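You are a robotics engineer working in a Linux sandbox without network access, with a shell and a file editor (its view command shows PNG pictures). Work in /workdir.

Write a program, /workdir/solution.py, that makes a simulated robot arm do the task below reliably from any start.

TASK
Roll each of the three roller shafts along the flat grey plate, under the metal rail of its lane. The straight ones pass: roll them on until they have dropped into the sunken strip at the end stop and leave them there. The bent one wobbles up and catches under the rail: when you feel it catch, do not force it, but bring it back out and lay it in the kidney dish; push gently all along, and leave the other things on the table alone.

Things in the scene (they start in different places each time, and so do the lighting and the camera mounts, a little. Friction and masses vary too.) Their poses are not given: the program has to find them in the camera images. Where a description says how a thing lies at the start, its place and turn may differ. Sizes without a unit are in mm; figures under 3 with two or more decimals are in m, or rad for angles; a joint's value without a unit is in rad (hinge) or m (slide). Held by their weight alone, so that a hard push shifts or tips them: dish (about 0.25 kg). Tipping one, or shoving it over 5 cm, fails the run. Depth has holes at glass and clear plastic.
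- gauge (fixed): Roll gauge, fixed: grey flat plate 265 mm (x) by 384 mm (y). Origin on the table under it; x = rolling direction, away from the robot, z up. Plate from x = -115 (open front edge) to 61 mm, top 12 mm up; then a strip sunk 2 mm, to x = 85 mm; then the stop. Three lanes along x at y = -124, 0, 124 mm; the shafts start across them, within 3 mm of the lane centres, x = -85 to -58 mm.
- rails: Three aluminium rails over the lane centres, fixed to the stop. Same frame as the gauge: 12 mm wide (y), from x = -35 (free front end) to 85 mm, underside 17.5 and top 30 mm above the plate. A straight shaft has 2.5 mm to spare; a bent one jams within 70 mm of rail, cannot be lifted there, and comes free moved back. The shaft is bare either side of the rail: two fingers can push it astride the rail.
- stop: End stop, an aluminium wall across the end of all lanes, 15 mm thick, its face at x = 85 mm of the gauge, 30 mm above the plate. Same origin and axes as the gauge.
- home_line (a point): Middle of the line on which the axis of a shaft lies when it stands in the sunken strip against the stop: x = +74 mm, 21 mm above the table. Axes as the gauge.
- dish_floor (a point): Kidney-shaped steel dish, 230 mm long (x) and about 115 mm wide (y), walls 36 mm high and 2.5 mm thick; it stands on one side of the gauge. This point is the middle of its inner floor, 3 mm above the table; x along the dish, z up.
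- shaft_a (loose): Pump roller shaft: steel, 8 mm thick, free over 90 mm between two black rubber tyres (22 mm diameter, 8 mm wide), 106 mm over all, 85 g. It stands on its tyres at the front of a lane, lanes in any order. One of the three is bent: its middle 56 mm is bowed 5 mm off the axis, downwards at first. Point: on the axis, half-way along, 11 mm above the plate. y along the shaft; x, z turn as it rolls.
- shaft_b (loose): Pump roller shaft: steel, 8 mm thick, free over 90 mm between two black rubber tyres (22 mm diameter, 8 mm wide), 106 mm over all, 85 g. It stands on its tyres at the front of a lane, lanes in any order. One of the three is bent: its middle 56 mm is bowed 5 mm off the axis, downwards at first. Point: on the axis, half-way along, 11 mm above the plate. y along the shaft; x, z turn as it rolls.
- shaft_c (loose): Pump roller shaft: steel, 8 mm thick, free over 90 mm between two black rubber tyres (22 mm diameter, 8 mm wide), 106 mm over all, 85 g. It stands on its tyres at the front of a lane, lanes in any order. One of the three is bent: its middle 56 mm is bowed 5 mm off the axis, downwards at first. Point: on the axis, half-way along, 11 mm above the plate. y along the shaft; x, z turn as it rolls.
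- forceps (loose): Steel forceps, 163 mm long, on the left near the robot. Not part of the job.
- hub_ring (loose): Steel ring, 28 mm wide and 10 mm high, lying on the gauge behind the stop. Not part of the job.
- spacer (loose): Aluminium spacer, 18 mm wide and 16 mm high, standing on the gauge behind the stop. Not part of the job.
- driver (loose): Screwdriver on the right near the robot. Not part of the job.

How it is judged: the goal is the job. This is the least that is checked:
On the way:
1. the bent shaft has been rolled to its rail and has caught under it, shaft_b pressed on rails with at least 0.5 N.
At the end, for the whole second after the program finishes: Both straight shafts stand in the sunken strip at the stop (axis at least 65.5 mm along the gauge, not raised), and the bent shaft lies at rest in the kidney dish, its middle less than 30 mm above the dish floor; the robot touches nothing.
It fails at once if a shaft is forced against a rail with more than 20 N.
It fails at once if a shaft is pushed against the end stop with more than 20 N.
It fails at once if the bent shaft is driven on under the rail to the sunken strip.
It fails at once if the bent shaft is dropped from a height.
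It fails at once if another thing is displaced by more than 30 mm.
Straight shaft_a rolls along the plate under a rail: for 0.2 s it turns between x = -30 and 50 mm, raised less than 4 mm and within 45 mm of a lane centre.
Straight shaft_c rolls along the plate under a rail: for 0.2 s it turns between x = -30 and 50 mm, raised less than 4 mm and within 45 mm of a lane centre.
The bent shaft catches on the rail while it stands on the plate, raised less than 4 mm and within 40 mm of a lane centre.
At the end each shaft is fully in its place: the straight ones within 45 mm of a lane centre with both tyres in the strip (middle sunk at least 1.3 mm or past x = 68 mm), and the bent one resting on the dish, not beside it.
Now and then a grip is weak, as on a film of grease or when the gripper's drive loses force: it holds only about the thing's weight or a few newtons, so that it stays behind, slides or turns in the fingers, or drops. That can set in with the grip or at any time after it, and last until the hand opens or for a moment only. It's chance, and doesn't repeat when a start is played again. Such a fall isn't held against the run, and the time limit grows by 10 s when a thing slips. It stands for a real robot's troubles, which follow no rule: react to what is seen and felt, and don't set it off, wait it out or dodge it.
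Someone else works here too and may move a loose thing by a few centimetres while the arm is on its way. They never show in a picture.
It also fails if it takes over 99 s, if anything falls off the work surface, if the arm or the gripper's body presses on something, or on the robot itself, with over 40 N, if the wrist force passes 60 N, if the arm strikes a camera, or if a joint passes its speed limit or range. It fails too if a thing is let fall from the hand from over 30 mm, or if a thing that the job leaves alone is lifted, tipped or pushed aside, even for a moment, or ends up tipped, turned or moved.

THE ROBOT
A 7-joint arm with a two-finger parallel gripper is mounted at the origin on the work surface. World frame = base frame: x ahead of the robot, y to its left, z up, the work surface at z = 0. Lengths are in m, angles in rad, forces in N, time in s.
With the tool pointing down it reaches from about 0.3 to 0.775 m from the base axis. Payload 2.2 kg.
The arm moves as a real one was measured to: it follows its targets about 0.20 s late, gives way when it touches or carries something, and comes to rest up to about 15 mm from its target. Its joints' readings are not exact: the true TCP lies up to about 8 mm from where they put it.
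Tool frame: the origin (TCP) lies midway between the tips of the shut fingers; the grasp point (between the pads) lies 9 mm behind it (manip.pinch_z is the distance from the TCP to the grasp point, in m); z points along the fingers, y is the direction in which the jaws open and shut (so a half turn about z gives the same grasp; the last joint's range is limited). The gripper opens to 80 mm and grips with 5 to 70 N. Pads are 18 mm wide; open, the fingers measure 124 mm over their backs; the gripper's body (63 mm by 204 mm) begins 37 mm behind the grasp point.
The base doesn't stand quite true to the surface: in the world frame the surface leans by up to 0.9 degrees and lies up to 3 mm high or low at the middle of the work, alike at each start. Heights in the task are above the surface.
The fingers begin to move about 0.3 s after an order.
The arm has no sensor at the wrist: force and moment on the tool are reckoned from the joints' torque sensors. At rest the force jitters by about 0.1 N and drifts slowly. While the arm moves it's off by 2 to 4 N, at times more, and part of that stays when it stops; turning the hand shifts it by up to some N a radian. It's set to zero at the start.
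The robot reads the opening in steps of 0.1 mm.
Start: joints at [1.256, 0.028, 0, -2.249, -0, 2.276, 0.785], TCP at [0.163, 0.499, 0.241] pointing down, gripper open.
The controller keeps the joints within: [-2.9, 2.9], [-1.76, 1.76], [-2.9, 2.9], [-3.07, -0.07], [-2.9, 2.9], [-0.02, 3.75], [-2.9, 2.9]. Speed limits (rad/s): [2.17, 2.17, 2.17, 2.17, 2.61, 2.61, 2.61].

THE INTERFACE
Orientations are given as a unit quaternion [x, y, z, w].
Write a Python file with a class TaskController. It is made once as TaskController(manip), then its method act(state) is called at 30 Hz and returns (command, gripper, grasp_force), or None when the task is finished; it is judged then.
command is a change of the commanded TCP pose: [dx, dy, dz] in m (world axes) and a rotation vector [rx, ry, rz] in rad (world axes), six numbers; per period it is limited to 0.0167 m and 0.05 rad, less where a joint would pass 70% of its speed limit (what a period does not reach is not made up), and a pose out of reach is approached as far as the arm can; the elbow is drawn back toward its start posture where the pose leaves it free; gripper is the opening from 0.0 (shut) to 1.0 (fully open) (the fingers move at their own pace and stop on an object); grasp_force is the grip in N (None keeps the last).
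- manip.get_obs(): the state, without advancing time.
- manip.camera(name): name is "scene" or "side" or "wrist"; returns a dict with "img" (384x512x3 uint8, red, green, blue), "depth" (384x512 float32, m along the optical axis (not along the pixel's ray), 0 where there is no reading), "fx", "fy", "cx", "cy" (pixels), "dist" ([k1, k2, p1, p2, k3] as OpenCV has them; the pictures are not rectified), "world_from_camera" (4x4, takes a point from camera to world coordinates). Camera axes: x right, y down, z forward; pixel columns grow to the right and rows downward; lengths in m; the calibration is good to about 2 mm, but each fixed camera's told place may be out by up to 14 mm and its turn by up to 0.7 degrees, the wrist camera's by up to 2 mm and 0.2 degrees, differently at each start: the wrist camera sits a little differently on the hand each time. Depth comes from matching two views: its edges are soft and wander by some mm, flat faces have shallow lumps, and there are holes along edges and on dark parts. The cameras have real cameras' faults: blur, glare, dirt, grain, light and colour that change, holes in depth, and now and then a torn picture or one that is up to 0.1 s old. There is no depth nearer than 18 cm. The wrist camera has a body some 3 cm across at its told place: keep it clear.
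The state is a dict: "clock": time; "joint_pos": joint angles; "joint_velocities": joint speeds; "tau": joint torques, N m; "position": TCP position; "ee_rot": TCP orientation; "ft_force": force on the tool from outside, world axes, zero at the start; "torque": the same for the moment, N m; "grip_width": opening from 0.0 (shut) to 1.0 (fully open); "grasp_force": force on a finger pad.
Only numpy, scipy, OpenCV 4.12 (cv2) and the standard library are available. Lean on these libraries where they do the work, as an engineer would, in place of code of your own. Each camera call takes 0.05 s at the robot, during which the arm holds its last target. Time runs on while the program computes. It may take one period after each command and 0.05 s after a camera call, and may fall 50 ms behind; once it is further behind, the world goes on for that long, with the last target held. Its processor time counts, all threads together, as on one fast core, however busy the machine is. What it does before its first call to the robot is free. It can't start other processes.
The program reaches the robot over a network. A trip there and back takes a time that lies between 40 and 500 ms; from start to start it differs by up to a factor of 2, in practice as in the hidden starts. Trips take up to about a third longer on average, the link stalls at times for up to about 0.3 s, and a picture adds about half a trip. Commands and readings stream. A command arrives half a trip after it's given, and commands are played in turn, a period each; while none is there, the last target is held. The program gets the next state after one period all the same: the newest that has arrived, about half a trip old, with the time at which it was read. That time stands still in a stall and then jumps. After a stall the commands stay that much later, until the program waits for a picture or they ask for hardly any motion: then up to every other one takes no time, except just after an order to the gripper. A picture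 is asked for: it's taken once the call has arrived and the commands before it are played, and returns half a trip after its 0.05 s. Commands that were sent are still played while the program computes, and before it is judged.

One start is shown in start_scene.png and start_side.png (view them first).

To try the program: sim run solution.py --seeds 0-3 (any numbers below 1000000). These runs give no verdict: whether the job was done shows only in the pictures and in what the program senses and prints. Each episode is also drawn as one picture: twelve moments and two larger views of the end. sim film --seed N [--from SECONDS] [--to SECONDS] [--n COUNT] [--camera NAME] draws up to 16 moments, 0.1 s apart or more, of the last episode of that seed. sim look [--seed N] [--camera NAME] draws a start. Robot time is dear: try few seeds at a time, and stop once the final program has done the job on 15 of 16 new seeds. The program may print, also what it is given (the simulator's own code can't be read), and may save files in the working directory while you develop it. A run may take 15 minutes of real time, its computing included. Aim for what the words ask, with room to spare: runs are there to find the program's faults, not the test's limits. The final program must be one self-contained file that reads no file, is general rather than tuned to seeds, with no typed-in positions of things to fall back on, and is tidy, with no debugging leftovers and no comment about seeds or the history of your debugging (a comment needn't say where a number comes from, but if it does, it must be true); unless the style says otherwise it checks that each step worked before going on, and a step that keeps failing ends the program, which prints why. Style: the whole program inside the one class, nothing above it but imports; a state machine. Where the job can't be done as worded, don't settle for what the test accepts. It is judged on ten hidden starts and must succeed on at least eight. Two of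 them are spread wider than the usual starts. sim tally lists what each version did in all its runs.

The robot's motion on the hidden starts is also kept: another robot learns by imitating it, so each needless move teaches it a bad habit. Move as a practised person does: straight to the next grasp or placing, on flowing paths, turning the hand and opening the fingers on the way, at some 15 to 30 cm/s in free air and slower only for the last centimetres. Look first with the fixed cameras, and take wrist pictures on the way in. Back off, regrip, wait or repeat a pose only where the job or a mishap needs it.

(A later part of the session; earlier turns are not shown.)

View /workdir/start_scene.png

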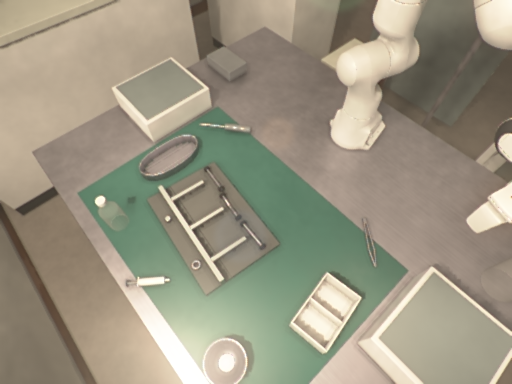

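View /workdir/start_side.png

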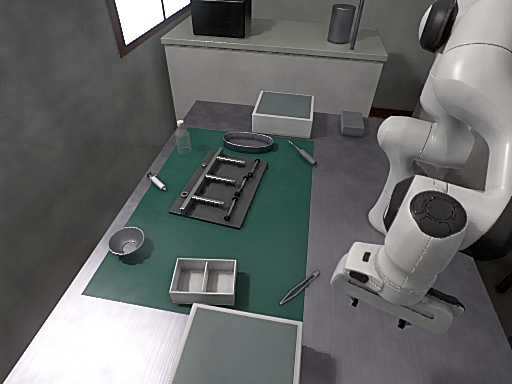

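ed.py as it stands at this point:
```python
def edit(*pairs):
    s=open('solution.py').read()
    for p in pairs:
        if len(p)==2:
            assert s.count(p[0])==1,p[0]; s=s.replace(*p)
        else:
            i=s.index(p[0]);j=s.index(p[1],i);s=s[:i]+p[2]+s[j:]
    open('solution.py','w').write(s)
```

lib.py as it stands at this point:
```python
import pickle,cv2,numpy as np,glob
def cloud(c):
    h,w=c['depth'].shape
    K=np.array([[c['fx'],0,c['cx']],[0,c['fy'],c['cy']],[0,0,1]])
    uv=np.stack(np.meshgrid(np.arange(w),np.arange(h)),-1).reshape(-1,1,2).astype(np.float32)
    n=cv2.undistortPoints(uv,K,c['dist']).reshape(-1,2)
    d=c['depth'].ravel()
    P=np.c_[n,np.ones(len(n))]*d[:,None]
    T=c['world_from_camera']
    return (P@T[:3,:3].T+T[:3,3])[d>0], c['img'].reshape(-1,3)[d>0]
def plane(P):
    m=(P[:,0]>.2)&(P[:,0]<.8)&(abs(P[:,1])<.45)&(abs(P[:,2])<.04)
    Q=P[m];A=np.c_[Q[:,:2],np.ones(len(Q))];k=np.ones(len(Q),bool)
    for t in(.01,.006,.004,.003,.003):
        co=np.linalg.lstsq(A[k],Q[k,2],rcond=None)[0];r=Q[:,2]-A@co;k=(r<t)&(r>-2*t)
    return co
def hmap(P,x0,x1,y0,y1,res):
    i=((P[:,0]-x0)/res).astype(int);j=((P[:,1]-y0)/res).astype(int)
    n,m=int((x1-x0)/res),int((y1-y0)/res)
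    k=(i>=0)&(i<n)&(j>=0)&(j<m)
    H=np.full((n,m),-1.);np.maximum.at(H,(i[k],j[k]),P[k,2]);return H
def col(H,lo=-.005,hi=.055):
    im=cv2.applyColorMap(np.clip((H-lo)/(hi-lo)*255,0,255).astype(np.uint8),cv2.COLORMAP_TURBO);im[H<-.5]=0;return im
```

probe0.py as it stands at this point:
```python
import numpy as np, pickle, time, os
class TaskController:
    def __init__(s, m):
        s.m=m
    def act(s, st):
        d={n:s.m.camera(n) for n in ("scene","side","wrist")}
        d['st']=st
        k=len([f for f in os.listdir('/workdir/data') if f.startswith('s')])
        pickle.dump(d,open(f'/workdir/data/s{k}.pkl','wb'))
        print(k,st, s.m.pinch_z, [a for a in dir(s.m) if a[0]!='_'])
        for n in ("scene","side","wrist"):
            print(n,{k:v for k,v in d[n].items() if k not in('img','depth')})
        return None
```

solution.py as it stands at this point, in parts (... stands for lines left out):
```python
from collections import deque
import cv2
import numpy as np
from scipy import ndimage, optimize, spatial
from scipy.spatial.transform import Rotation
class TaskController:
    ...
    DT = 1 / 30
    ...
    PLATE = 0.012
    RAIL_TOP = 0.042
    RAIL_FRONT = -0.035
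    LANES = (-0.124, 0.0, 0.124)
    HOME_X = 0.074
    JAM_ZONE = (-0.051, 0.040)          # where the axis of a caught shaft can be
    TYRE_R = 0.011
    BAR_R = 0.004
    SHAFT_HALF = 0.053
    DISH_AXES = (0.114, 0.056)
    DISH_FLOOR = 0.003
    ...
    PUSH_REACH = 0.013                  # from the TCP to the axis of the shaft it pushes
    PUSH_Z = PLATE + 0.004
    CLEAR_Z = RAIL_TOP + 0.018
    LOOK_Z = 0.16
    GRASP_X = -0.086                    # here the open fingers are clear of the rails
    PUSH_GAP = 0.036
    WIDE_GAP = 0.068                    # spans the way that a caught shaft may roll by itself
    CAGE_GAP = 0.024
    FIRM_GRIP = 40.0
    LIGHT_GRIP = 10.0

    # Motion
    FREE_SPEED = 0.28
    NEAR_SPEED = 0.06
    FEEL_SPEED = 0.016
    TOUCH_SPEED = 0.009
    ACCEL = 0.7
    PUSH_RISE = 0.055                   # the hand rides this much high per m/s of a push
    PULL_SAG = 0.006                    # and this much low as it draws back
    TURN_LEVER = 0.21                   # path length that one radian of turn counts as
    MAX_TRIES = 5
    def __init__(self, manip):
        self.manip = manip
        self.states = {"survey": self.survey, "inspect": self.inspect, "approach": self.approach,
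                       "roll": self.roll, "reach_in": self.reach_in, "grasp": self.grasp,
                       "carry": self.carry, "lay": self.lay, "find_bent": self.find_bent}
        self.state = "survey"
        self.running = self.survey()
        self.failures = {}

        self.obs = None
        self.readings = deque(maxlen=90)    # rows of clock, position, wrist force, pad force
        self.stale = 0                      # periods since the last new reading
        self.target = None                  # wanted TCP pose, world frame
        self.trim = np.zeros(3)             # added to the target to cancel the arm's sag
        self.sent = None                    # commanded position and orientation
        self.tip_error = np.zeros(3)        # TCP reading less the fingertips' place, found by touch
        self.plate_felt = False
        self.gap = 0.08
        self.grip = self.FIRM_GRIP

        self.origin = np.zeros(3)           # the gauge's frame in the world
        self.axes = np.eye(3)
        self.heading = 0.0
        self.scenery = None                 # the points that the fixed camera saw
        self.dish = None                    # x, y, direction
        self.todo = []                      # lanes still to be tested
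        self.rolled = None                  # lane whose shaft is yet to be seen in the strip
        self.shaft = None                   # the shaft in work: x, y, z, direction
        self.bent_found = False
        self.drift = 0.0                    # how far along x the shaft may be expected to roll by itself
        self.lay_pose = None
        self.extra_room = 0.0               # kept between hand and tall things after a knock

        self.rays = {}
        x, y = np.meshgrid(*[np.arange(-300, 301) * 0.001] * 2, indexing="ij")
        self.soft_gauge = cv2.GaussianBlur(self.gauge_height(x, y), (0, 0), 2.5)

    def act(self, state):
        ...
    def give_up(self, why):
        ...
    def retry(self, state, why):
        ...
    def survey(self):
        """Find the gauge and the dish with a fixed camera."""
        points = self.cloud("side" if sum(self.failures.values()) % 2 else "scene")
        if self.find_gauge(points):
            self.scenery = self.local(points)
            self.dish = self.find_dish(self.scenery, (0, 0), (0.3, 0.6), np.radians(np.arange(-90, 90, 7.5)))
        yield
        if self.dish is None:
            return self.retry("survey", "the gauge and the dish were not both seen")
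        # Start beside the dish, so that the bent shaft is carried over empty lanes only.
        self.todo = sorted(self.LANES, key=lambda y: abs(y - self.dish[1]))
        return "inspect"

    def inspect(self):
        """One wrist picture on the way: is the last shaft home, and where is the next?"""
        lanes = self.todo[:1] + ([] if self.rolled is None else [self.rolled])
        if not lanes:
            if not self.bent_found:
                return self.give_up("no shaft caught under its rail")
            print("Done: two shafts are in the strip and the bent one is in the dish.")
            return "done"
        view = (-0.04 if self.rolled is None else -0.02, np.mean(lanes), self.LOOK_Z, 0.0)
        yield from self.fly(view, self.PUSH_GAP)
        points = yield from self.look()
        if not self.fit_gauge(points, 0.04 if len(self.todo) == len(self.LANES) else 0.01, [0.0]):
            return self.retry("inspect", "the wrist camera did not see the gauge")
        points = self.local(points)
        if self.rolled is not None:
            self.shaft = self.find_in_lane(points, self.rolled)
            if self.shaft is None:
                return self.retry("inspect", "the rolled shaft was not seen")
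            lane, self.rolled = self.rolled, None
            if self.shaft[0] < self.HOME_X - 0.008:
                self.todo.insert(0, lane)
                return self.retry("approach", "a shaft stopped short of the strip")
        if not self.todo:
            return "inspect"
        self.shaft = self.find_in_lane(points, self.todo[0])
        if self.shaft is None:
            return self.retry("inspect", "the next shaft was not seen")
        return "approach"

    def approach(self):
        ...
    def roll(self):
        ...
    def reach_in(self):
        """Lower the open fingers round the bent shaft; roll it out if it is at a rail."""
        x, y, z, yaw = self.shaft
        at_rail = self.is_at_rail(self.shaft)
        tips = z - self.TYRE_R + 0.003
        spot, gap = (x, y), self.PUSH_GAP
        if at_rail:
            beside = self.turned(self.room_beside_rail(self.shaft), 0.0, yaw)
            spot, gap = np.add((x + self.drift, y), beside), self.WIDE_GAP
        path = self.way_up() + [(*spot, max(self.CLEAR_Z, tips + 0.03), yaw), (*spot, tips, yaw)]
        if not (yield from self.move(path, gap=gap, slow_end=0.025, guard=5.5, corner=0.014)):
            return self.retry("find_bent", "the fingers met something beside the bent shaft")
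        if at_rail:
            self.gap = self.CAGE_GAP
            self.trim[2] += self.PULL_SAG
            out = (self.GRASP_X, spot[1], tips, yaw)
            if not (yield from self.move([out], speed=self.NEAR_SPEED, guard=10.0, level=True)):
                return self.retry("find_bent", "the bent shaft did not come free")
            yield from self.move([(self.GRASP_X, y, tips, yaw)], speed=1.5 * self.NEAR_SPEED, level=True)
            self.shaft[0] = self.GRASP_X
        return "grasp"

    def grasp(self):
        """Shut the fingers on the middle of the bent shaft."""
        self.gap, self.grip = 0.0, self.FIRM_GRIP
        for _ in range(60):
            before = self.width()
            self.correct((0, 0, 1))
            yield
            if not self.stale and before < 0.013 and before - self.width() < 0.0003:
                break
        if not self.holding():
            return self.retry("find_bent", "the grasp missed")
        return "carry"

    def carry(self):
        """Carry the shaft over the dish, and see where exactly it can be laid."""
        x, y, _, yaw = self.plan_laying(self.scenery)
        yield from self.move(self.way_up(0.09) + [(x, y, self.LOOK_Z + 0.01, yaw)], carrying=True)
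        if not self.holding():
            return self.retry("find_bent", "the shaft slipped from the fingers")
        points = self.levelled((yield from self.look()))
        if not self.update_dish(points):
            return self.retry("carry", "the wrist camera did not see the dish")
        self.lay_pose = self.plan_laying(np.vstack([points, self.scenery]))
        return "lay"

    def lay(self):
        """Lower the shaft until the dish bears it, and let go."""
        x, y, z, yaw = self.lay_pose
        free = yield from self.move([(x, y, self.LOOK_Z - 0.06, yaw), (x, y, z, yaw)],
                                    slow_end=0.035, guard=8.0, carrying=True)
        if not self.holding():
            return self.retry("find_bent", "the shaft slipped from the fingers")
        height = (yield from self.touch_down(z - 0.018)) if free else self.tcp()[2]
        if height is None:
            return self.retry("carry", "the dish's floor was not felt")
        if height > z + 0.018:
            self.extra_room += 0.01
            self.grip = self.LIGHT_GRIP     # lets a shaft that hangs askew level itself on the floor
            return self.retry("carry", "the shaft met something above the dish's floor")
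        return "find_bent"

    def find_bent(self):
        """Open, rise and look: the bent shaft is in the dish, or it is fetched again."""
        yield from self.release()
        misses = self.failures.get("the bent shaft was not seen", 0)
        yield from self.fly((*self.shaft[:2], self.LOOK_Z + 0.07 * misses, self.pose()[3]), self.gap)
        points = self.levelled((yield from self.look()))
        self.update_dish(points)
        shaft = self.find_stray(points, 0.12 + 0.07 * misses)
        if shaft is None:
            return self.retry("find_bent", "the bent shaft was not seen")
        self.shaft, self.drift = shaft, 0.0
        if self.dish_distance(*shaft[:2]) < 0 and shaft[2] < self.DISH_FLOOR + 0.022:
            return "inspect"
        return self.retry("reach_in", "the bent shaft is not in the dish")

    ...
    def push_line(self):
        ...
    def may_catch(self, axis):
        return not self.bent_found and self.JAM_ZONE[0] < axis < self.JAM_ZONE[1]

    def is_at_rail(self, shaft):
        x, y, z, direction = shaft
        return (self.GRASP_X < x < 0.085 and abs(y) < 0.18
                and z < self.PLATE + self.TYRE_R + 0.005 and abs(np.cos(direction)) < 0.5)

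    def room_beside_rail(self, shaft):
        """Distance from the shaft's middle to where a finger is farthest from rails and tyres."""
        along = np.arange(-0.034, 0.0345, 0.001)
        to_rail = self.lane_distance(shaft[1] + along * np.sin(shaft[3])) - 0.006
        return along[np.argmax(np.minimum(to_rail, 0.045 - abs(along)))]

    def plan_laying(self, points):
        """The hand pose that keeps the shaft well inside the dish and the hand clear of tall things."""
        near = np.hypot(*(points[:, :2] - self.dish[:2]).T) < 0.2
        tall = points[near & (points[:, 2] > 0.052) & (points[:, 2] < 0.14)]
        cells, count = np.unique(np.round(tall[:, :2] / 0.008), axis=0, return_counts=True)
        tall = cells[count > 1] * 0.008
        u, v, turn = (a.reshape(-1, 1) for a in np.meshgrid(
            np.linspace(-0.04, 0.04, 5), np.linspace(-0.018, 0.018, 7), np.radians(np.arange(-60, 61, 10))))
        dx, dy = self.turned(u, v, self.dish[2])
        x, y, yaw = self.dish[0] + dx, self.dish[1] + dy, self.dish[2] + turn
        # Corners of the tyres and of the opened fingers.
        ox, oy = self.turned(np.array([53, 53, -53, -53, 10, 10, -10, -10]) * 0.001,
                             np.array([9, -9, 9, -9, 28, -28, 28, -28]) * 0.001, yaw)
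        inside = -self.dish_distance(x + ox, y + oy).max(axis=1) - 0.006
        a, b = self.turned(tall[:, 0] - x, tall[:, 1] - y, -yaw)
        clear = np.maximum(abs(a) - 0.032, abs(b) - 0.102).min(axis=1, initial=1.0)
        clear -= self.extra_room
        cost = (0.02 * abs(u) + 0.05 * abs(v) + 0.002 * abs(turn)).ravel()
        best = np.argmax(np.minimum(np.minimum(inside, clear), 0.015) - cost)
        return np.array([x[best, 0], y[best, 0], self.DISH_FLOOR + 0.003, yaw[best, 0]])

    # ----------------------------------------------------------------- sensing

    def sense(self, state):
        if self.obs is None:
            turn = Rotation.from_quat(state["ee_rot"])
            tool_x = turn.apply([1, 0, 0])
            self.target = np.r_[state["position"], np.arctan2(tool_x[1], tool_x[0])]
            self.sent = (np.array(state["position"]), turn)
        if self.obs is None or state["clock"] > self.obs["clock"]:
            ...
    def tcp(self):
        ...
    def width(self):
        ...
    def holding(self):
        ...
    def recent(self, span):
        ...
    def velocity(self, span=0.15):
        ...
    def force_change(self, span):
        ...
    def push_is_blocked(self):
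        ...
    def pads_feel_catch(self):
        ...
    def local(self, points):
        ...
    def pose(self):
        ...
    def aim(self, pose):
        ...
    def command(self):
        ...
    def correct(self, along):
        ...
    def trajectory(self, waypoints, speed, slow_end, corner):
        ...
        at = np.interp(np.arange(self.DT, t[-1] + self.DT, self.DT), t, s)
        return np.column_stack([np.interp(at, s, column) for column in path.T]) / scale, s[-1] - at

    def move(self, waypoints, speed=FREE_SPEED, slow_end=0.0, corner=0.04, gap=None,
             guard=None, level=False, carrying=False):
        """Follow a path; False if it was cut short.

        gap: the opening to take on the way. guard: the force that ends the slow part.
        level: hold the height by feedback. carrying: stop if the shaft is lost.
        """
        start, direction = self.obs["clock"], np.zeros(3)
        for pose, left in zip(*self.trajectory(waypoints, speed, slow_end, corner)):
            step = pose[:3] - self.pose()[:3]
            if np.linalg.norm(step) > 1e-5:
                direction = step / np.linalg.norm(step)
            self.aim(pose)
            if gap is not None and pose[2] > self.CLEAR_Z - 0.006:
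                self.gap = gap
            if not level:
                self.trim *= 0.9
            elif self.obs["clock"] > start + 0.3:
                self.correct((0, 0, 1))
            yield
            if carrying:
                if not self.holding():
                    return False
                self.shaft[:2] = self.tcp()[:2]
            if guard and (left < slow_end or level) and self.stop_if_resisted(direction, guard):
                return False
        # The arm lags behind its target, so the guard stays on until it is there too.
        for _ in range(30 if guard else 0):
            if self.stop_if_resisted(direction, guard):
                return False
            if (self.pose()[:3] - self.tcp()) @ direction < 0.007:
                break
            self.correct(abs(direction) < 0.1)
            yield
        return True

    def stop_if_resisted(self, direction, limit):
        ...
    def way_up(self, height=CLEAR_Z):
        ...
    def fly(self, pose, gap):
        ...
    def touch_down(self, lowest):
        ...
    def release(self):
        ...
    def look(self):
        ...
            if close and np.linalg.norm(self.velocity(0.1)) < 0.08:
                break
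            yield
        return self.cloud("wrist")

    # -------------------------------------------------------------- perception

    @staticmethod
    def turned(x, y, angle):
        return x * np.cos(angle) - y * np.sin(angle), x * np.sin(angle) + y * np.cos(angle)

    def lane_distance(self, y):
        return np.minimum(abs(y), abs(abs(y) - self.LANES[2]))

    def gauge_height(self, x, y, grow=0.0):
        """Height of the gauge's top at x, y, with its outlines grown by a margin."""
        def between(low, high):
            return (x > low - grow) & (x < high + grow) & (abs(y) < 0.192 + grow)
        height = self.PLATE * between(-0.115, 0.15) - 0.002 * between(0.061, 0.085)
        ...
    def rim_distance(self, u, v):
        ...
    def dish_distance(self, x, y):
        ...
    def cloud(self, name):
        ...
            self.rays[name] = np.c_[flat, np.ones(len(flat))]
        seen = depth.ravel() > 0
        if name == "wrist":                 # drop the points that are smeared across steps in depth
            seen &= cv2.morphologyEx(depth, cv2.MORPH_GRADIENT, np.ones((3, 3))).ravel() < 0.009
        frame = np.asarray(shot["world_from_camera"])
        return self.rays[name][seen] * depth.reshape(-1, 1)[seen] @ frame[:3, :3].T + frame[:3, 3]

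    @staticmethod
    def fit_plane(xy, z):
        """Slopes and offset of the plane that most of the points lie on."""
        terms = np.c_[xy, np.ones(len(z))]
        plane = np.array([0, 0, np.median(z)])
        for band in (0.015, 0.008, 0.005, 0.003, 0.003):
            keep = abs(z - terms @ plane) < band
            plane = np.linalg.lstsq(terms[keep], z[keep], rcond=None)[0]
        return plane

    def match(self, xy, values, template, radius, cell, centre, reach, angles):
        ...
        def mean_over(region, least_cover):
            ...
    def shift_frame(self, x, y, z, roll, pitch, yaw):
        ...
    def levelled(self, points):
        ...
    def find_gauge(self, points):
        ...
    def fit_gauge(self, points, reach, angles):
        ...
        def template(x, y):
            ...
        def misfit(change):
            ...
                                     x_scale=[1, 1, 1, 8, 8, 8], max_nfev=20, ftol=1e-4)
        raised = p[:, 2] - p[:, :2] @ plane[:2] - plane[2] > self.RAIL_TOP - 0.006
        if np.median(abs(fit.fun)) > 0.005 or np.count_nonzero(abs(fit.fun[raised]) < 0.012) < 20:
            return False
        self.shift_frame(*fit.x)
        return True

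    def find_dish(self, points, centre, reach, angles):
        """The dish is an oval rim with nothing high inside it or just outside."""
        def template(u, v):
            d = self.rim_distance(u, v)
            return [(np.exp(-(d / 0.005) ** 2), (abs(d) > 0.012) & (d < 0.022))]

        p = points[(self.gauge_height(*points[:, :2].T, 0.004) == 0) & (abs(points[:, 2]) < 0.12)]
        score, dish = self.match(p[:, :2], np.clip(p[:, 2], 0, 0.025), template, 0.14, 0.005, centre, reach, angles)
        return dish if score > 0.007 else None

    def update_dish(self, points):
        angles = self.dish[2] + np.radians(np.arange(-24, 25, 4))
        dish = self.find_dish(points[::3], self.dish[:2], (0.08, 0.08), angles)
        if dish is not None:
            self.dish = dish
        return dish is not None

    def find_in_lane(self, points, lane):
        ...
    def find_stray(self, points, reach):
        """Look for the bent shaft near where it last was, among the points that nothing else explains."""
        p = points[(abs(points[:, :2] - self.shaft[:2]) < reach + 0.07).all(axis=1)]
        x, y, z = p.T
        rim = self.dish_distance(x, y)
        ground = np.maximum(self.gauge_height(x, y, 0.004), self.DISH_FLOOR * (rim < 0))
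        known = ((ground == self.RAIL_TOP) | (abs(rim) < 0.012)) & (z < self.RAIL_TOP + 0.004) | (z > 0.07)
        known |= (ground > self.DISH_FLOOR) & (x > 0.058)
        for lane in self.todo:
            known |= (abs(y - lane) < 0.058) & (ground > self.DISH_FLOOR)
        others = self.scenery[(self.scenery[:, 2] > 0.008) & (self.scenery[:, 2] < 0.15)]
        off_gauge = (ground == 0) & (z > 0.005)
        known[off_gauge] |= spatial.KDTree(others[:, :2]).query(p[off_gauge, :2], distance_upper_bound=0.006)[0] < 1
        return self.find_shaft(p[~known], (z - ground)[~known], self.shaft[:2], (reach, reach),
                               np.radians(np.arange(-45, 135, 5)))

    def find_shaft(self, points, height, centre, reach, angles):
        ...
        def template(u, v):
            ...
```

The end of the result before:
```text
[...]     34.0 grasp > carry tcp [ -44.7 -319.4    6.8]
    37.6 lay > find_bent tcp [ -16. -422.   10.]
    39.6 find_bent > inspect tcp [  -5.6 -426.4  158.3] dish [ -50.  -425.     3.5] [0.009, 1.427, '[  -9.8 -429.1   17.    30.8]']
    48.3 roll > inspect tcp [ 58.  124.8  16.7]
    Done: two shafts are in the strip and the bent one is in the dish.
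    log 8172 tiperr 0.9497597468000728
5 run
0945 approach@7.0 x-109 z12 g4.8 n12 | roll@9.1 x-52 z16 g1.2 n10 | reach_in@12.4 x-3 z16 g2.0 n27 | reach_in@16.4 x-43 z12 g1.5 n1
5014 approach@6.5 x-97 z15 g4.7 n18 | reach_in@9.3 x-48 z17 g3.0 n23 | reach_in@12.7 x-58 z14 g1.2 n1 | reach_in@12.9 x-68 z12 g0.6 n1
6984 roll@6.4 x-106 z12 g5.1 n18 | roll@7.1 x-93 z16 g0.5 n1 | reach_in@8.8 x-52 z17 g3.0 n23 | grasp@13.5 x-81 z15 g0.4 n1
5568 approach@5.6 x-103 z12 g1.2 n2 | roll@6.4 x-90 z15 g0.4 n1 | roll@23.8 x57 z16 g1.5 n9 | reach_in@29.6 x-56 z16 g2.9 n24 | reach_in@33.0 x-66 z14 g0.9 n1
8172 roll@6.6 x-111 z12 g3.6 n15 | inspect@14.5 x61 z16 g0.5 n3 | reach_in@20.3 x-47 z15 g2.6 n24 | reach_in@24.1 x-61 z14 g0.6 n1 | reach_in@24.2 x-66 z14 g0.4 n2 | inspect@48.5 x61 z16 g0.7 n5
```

```bash
cd /workdir; python3 - <<'E'
from ed import edit
edit(
("        tips = z - self.TYRE_R + 0.003\n","    def carry",'''        tips = z - self.TYRE_R + 0.003
        spot = self.finger_spot(at_rail) + (self.drift, 0)
        path = self.way_up() + [(*spot, max(self.CLEAR_Z, tips + 0.03), yaw), (*spot, tips, yaw)]
        gap = self.WIDE_GAP if at_rail else self.PICK_GAP
        if not (yield from self.move(path, gap=gap, slow_end=0.03, guard=5.5, corner=0.014)):
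            return self.retry("find_bent", "the fingers met something beside the bent shaft")
        if at_rail:
            self.gap = self.CAGE_GAP
            self.trim[2] += self.PULL_SAG * np.clip((spot[0] - self.GRASP_X - 0.01) / 0.02, 0, 1)
            out = (self.GRASP_X, spot[1], tips, yaw)
            if not (yield from self.move([out], speed=self.NEAR_SPEED, guard=10.0, level=True)):
                return self.retry("find_bent", "the bent shaft did not come free")
            yield from self.move([(self.GRASP_X, y, tips - 0.001, yaw)], speed=1.5 * self.NEAR_SPEED, level=True)
            self.shaft[0] = self.GRASP_X
        return "grasp"

    def grasp(self):
        """Shut the fingers on the bent shaft, once they are low enough to hold a bow that hangs down."""
        for _ in range(40):
            if self.tcp()[2] < self.shaft[2] - self.TYRE_R + 0.004:
                break
            self.aim(self.pose() - (0, 0, self.TOUCH_SPEED * self.DT / 2, 0))
            yield
        self.gap, self.grip = 0.0, self.FIRM_GRIP
        for _ in range(60):
            before = self.width()
            yield
            if not self.stale and before < 0.013 and before - self.width() < 0.0003:
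                break
        if not self.holding():
            return self.retry("find_bent", "the grasp missed")
        return "carry"

'''),
("    CAGE_GAP = 0.024\n","    CAGE_GAP = 0.024\n    PICK_GAP = 0.032\n"),
("self.GRASP_X < x < 0.085","self.GRASP_X + 0.012 < x < 0.085"),
("    def room_beside_rail","    def plan_laying",'''    def finger_spot(self, at_rail):
        """The place on the shaft, nearest its middle, where the fingers clear rails, tyres and dish."""
        x, y, _, direction = self.shaft
        along = np.linspace(-0.034, 0.034, 69)
        dx, dy = self.turned(along[:, None], np.linspace(-0.036, 0.036, 7), direction)
        to_rail = self.lane_distance(y + dy) - 0.006
        if not at_rail:
            to_rail = np.maximum(to_rail, self.RAIL_FRONT + 0.01 - (x + dx))
        room = np.minimum(to_rail, abs(self.dish_distance(x + dx, y + dy))).min(axis=1)
        best = np.argmax(np.minimum(np.minimum(room, 0.045 - abs(along)), 0.02) - 0.05 * abs(along))
        return np.add((x, y), self.turned(along[best], 0.0, direction))

'''),
("        self.update_dish(points)\n        shaft =","        if np.linalg.norm(self.shaft[:2] - self.dish[:2]) < 0.12:\n            self.update_dish(points)\n        shaft ="),
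("        x, y, _, yaw = self.plan_laying(self.scenery)\n","        x, y, _, yaw = self.plan_laying(self.scenery)\n        z = self.LOOK_Z + 0.01 + 0.04 * self.failures.get(\"the wrist camera did not see the dish\", 0)\n"),
("[(x, y, self.LOOK_Z + 0.01, yaw)]","[(x, y, z, yaw)]"),
)
E
sed -i "s/k=len(.*/k='%04d'%(abs(d['scene']['world_from_camera'][0,3])*1e7%1e4)/; s/for n in (\"scene\",\"side\",\"wrist\")}/for n in (\"scene\",)}/; /print/d; /^        for n in/d" probe0.py
sim run probe0.py --seeds 100-129 | tail -1
cat > t_s2.py <<'E'
from lib import *
from solution import TaskController as T
np.set_printoptions(precision=3,suppress=True)
class M:
    def __init__(s,d):s.d=d
    def camera(s,n):return s.d[n]
class D(T):
    def match(s,*a):
        r=T.match(s,*a);print(' %.4f'%r[0],end='');return r
ims=[]
for f in sorted(glob.glob('data/s????.pkl')):
    d=pickle.load(open(f,'rb'));c=D(M(d));c.act(d['st']);S=c.scenery;p=c.plan_laying(S)
    c.find_dish(S[c.dish_distance(*S[:,:2].T)>.02],(0,0),(.3,.6),np.radians(np.arange(-90,90,7.5)))
    t=S[(S[:,2]>.055)&(S[:,2]<.14)];a,b=c.turned(t[:,0]-p[0],t[:,1]-p[1],-p[3])
    print(f[6:10],c.origin[:2],round(c.heading,2),c.dish,p[[0,1,3]]-c.dish,'clear %.3f'%np.maximum(abs(a)-.032,abs(b)-.102).min())
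    im=col(hmap(S,-.33,.2701,-.6,.6001,.005));cv2.ellipse(im,(int((c.dish[1]+.6)/.005),int((c.dish[0]+.33)/.005)),(8,19),np.degrees(-c.dish[2]),0,360,(255,255,255));ims.append(im)
while len(ims)%6:ims.append(ims[0]*0)
cv2.imwrite('o.png',np.vstack([np.hstack(ims[i:i+6]) for i in range(0,len(ims),6)]))
E
python3 t_s2.py
```

View /workdir/o.png

```text
30 run
 0.0244 0.0117 0.00730253 [ 0.632 -0.073] -0.09 [-0.27   0.325  0.   ] [0. 0. 0.] clear 0.088
 0.0269 0.0144 0.00800568 [0.512 0.067] 0.1 [-0.1   -0.44  -0.262] [ 0.     0.    -0.698] clear 0.002
 0.0257 0.0111 0.00780955 [0.49  0.046] 0.04 [ 0.075  0.335 -0.131] [ 0.021  0.003 -0.349] clear 0.024
 0.0246 0.0102 0.00740986 [ 0.498 -0.023] 0.06 [-0.035  0.365  0.   ] [0. 0. 0.] clear 0.047
 0.0248 0.0116 0.00821588 [ 0.615 -0.009] 0.12 [-0.155  0.33  -0.131] [0. 0. 0.] clear 0.075
 0.0269 0.0144 0.00761943 [0.523 0.074] -0.05 [-0.035 -0.405  0.   ] [0. 0. 0.] clear 0.026
 0.0254 0.0136 0.00682495 [ 0.616 -0.068] 0.0 [-0.155 -0.315 -0.131] [ 0.021  0.009 -0.524] clear -0.001
 0.0255 0.0137 0.00692703 [ 0.56  -0.101] 0.09 [-0.115 -0.295 -0.131] [ 0.     0.    -0.873] clear -0.002
 0.0259 0.0137 0.00832814 [ 0.641 -0.058] 0.04 [-0.02 -0.31  0.  ] [0.    0.    0.175] clear 0.027
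 0.0260 0.0145 0.00863115 [ 0.525 -0.004] 0.1 [-0.105 -0.38  -0.131] [ 0.     0.    -0.873] clear 0.002
 0.0260 0.0133 0.00833225 [0.623 0.042] -0.05 [-0.15  -0.435  0.131] [0.    0.    1.047] clear 0.000
 0.0261 0.0142 0.00784339 [0.616 0.014] -0.03 [ 0.01  -0.36   0.131] [0. 0. 0.] clear 0.030
 0.0253 0.0111 0.00754552 [0.521 0.038] -0.08 [0.   0.32 0.  ] [0. 0. 0.] clear 0.021
 0.0270 0.0142 0.00884591 [0.568 0.138] 0.12 [-0.015 -0.46  -0.131] [0. 0. 0.] clear 0.030
 0.0256 0.0110 0.00764636 [0.627 0.019] -0.12 [-0.2    0.275  0.131] [0. 0. 0.] clear 0.053
 0.0254 0.0096 0.00754929 [ 0.569 -0.036] -0.1 [0.015 0.34  0.131] [0. 0. 0.] clear 0.082
 0.0246 0.0103 0.00745032 [ 0.566 -0.025] -0.08 [-0.035  0.425  0.131] [ 0.021 -0.003 -0.175] clear 0.015
 0.0264 0.0143 0.00765207 [ 0.564 -0.026] -0.1 [-0.025 -0.29   0.131] [0. 0. 0.] clear 0.058
 0.0247 0.0099 0.00655275 [ 0.489 -0.037] -0.13 [0.06  0.405 0.262] [0. 0. 0.] clear 0.026
 0.0253 0.0109 0.00805756 [0.559 0.049] 0.02 [-0.145  0.33   0.   ] [-0.02  0.    0.  ] clear 0.012
 0.0259 0.0126 0.00826009 [ 0.519 -0.035] 0.07 [-0.085 -0.315 -0.131] [0.001 0.006 0.   ] clear 0.019
 0.0254 0.0134 0.00726226 [ 0.622 -0.09 ] 0.04 [-0.195 -0.28   0.   ] [0.    0.    0.873] clear 0.002
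 0.0276 0.0113 0.00777069 [0.615 0.109] 0.0 [-0.13   0.285  0.   ] [ 0.    -0.006  0.698] clear -0.002
 0.0277 0.0112 0.00787810 [0.613 0.128] 0.06 [-0.16   0.285  0.   ] [-0.02  -0.012  0.175] clear 0.002
 0.0260 0.0109 0.00837942 [ 0.569 -0.015] 0.03 [0.03 0.37 0.  ] [0. 0. 0.] clear 0.027
 0.0263 0.0136 0.00778088 [0.493 0.09 ] -0.05 [-0.08  -0.365  0.   ] [0. 0. 0.] clear 0.074
 0.0253 0.0108 0.00738329 [0.5   0.023] -0.04 [-0.025  0.29   0.131] [0. 0. 0.] clear 0.055
 0.0268 0.0130 0.00828403 [0.516 0.135] -0.0 [-0.035 -0.42   0.   ] [0. 0. 0.] clear 0.080
 0.0262 0.0104 0.00728812 [0.51  0.067] 0.1 [-0.02   0.315 -0.131] [ 0.017 -0.02   0.175] clear 0.001
 0.0250 0.0103 0.00778828 [ 0.561 -0.012] -0.06 [-0.035  0.36   0.131] [0. 0. 0.] clear 0.022
```

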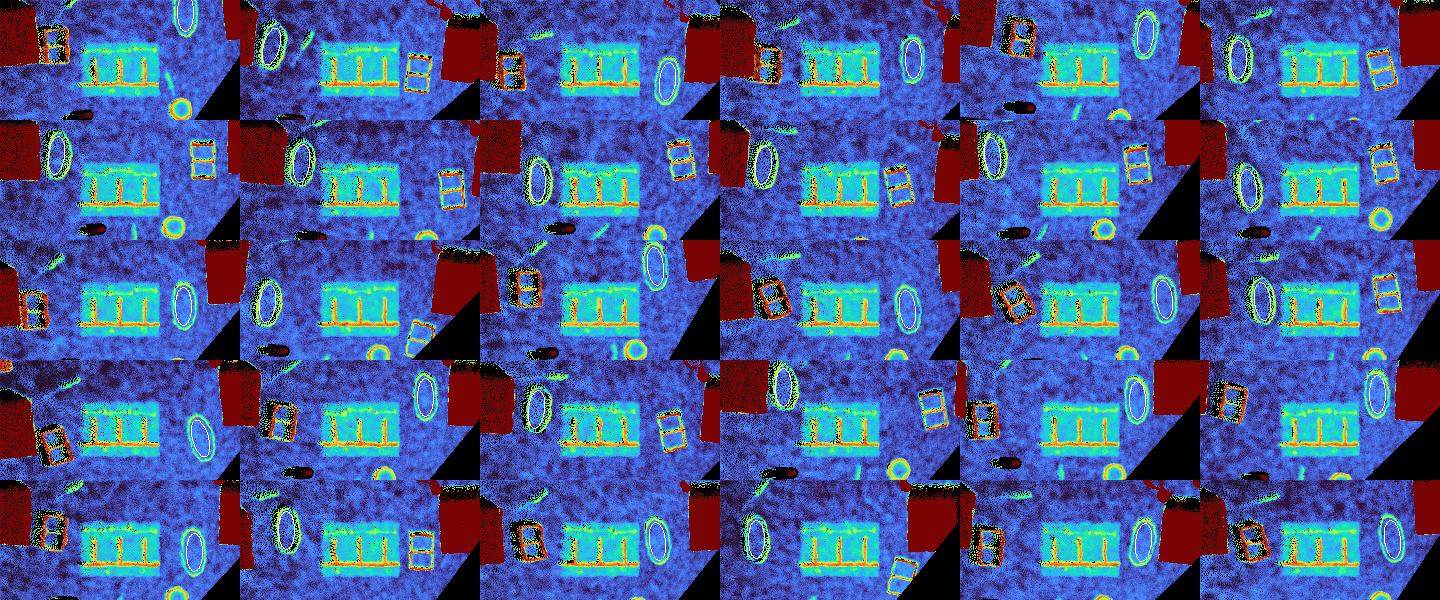

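```bash
cd /workdir; python3 - <<'E'
from ed import edit
edit(
("    def plan_laying","    # ----------------------------------------------------------------- sensing",'''    def plan_laying(self, points):
        """The hand pose that best keeps the shaft inside the dish and the hand clear of tall things.

        Returns the pose and the room that is left round the hand.
        """
        near = np.hypot(*(points[:, :2] - self.dish[:2]).T) < 0.2
        tall = points[near & (points[:, 2] > 0.05) & (points[:, 2] < 0.14)]
        cells, count = np.unique(np.round(tall[:, :2] / 0.005), axis=0, return_counts=True)
        tall = cells[count > 1] * 0.005
        u, v, turn = (a.reshape(-1, 1) for a in np.meshgrid(
            np.linspace(-0.04, 0.04, 5), np.linspace(-0.032, 0.032, 13), np.radians(np.arange(-60, 61, 10))))
        dx, dy = self.turned(u, v, self.dish[2])
        x, y, yaw = self.dish[0] + dx, self.dish[1] + dy, self.dish[2] + turn
        signs = np.array([(1, 1), (1, -1), (-1, 1), (-1, -1)])
        corners = np.vstack([signs * (0.056, 0.015), signs * (0.01, 0.022)])    # of tyres and fingers
        ox, oy = self.turned(*corners.T, yaw)
        inside = -self.dish_distance(x + ox, y + oy).max(axis=1)
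        # The gripper's body, seen from above, as a box with round corners.
        a, b = self.turned(tall[:, 0] - x, tall[:, 1] - y, -yaw)
        room = np.hypot(np.maximum(abs(a) - 0.012, 0), np.maximum(abs(b) - 0.082, 0)).min(axis=1, initial=1) - 0.02
        cost = (0.02 * abs(u) + 0.03 * abs(v) + 0.002 * abs(turn)).ravel()
        best = np.argmax(np.minimum(np.minimum(inside, room - self.extra_room), 0.015) - cost)
        return np.array([x[best, 0], y[best, 0], self.DISH_FLOOR + 0.003, yaw[best, 0]]), room[best]

'''),
("x, y, _, yaw = self.plan_laying(self.scenery)","(x, y, _, yaw), _ = self.plan_laying(self.scenery)"),
("        self.lay_pose = self.plan_laying(np.vstack([points, self.scenery]))\n",'''        # The fixed camera's coarser points count only where the wrist camera saw nothing.
        unseen = ~self.lie_near(self.scenery, points[::4], 0.012)
        self.laying = self.plan_laying(np.vstack([points, self.scenery[unseen]]))
'''),
("        self.lay_pose = None\n","        self.laying = None                  # hand pose in the dish, and the room round the hand\n"),
("        x, y, z, yaw = self.lay_pose\n","        (x, y, z, yaw), room = self.laying\n"),
("self.LOOK_Z - 0.06, yaw","self.LOOK_Z - 0.035, yaw"),
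("slow_end=0.035, guard=8.0","slow_end=0.035 if room > 0.014 else 0.09, guard=8.0"),
("            self.scenery = self.local(points)\n            self.dish = self.find_dish(self.scenery,","            points = self.local(points)\n            self.scenery = points[(points[:, 2] > 0.008) & (points[:, 2] < 0.15)]\n            self.dish = self.find_dish(points,"),
("# the points that the fixed camera saw","# the raised points that the fixed camera saw"),
("(0, 0), (0.3, 0.6)","(0, 0), (0.36, 0.6)"),
("        others = self.scenery[(self.scenery[:, 2] > 0.008) & (self.scenery[:, 2] < 0.15)]\n",""),
("spatial.KDTree(others[:, :2]).query(p[off_gauge, :2], distance_upper_bound=0.006)[0] < 1","self.lie_near(p[off_gauge], self.scenery, 0.006)"),
("    def lane_distance",'''    @staticmethod
    def lie_near(points, others, distance):
        """Which points, seen from above, are within a distance of any of the others."""
        return np.isfinite(spatial.KDTree(others[:, :2]).query(points[:, :2], distance_upper_bound=distance)[0])

    def lane_distance'''),
('''            if not level:
                self.trim *= 0.9
            elif self.obs["clock"] > start + 0.3:
                self.correct((0, 0, 1))
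''','''            standing = np.where(abs(direction) < 0.05, standing + self.DT, 0)
            if level or left < slow_end:
                self.correct(standing > 0.35)
            else:
                self.trim *= 0.9
'''),
('start, direction = self.obs["clock"], np.zeros(3)','direction, standing = np.zeros(3), np.zeros(3)'),
("guard: the force that ends the slow part.\n        level: hold the height by feedback.","guard: the force that ends the slow part.\n        level: a slow move just over the plate."),
("np.clip(p[:, 2], 0, 0.025), template, 0.14, 0.005, centre","np.clip(p[:, 2], 0, 0.016), template, 0.14, cell, centre"),
("def find_dish(self, points, centre, reach, angles)","def find_dish(self, points, centre, reach, angles, cell=0.005)"),
("(0.08, 0.08), angles)","(0.07, 0.07), angles, cell=0.003)"),
("score > 0.007 else","score > 0.005 else"),
)
E
sed -i 's/S=c.scenery;p=c.plan_laying(S)/S=c.local(c.cloud("scene"));p,rm=c.plan_laying(S)/; s/%np.maximum(abs(a)-.032,abs(b)-.102).min())/%rm)/; s/print(f\[6:10\]/print("",f[6:10]/' t_s2.py; python3 t_s2.py | cut -c1-130
for s in $(seq 100 129); do sim look --seed $s --camera scene >/dev/null; done; python3 - <<'E'
from lib import *
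f=lambda im:(lambda g:(g-g.mean())/g.std())(cv2.GaussianBlur((im[...,1].astype(np.float32)-im[...,0]/2-im[...,2]/2>12).astype(np.float32),(0,0),3))
L={s:f(cv2.resize(cv2.imread(f'pics/look_{s}.png'),(512,384))) for s in range(100,130)}
for k in '0568 2495 2703 3115 3225 6262 7069 8110 8812'.split():
    g=f(pickle.load(open(f'data/s{k}.pkl','rb'))['scene']['img']);print(k,max((round(float((g*L[s]).mean()),2),s) for s in L))
E
```

```text
 0.0244 0.0100 0.0046 0253 [ 0.632 -0.073] -0.09 [-0.27   0.325  0.   ] [0. 0. 0.] clear 0.088
 0.0269 0.0106 0.0051 0568 [0.512 0.067] 0.1 [-0.1   -0.445 -0.262] [0.007 0.026 0.   ] clear 0.008
 0.0257 0.0089 0.0050 0955 [0.49  0.046] 0.04 [ 0.075  0.335 -0.131] [ 0.021  0.003 -0.349] clear 0.024
 0.0246 0.0090 0.0048 0986 [ 0.498 -0.023] 0.06 [-0.035  0.365  0.   ] [0. 0. 0.] clear 0.048
 0.0248 0.0094 0.0048 1588 [ 0.615 -0.009] 0.12 [-0.16   0.33  -0.131] [0. 0. 0.] clear 0.073
 0.0269 0.0104 0.0051 1943 [0.523 0.074] -0.05 [-0.035 -0.405  0.   ] [0. 0. 0.] clear 0.029
 0.0254 0.0099 0.0045 2495 [ 0.616 -0.068] 0.0 [-0.155 -0.315 -0.131] [-0.017  0.024  0.175] clear 0.010
 0.0255 0.0100 0.0048 2703 [ 0.56  -0.101] 0.09 [-0.115 -0.295 -0.131] [0.003 0.026 0.   ] clear 0.005
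 0.0259 0.0096 0.0057 2814 [ 0.641 -0.058] 0.04 [-0.02 -0.31  0.  ] [0.    0.005 0.   ] clear 0.016
 0.0260 0.0101 0.0055 3115 [ 0.525 -0.004] 0.1 [-0.105 -0.38  -0.131] [0.003 0.026 0.   ] clear 0.009
 0.0260 0.0088 0.0055 3225 [0.623 0.042] -0.05 [-0.15  -0.435  0.   ] [0.    0.032 0.   ] clear 0.005
 0.0261 0.0099 0.0052 4339 [0.616 0.014] -0.03 [ 0.01  -0.36   0.131] [0. 0. 0.] clear 0.037
 0.0253 0.0090 0.0048 4552 [0.521 0.038] -0.08 [0.   0.32 0.  ] [0. 0. 0.] clear 0.023
 0.0270 0.0097 0.0058 4591 [0.568 0.138] 0.12 [-0.015 -0.465 -0.131] [0. 0. 0.] clear 0.031
 0.0256 0.0088 0.0049 4636 [0.627 0.019] -0.12 [-0.2    0.275  0.131] [0. 0. 0.] clear 0.055
 0.0254 0.0080 0.0046 4929 [ 0.569 -0.036] -0.1 [0.015 0.34  0.131] [0. 0. 0.] clear 0.097
 0.0246 0.0087 0.0049 5032 [ 0.566 -0.025] -0.08 [-0.035  0.42   0.131] [ 0.02   0.003 -0.175] clear 0.017
 0.0264 0.0103 0.0049 5207 [ 0.564 -0.026] -0.1 [-0.025 -0.295  0.131] [0. 0. 0.] clear 0.057
 0.0247 0.0082 0.0041 5275 [ 0.489 -0.037] -0.13 [0.06  0.405 0.262] [0. 0. 0.] clear 0.027
 0.0253 0.0091 0.0052 5756 [0.559 0.049] 0.02 [-0.145  0.33   0.   ] [ 0.    -0.005  0.   ] clear 0.018
 0.0259 0.0089 0.0056 6009 [ 0.519 -0.035] 0.07 [-0.085 -0.315 -0.131] [0.001 0.005 0.   ] clear 0.018
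 0.0254 0.0091 0.0051 6226 [ 0.622 -0.09 ] 0.04 [-0.195 -0.28   0.   ] [0.    0.027 0.   ] clear 0.005
 0.0276 0.0092 0.0049 7069 [0.615 0.109] 0.0 [-0.13   0.285  0.   ] [ 0.    -0.027  0.   ] clear 0.010
 0.0277 0.0088 0.0050 7810 [0.613 0.128] 0.06 [-0.16   0.285  0.   ] [ 0.    -0.021  0.   ] clear 0.014
 0.0260 0.0090 0.0053 7942 [ 0.569 -0.015] 0.03 [0.03 0.37 0.  ] [0. 0. 0.] clear 0.036
 0.0263 0.0099 0.0055 8088 [0.493 0.09 ] -0.05 [-0.08 -0.37  0.  ] [0. 0. 0.] clear 0.073
 0.0253 0.0089 0.0048 8329 [0.5   0.023] -0.04 [-0.03   0.29   0.131] [0. 0. 0.] clear 0.057
 0.0268 0.0105 0.0054 8403 [0.516 0.135] -0.0 [-0.035 -0.42   0.   ] [0. 0. 0.] clear 0.079
 0.0262 0.0083 0.0047 8812 [0.51  0.067] 0.1 [-0.02   0.315 -0.262] [ 0.014 -0.026  0.175] clear 0.008
 0.0250 0.0090 0.0051 8828 [ 0.561 -0.012] -0.06 [-0.035  0.36   0.131] [0. 0. 0.] clear 0.021
[ WARN:0@0.009] global loadsave.cpp:275 findDecoder imread_('pics/look_100.png'): can't open/read file: check file path/integrity
Traceback (most recent call last):
  File "<stdin>", line 3, in <module>
cv2.error: OpenCV(4.12.0) /io/opencv/modules/imgproc/src/resize.cpp:4208: error: (-215:Assertion failed) !ssize.empty() in function 'resize'
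```

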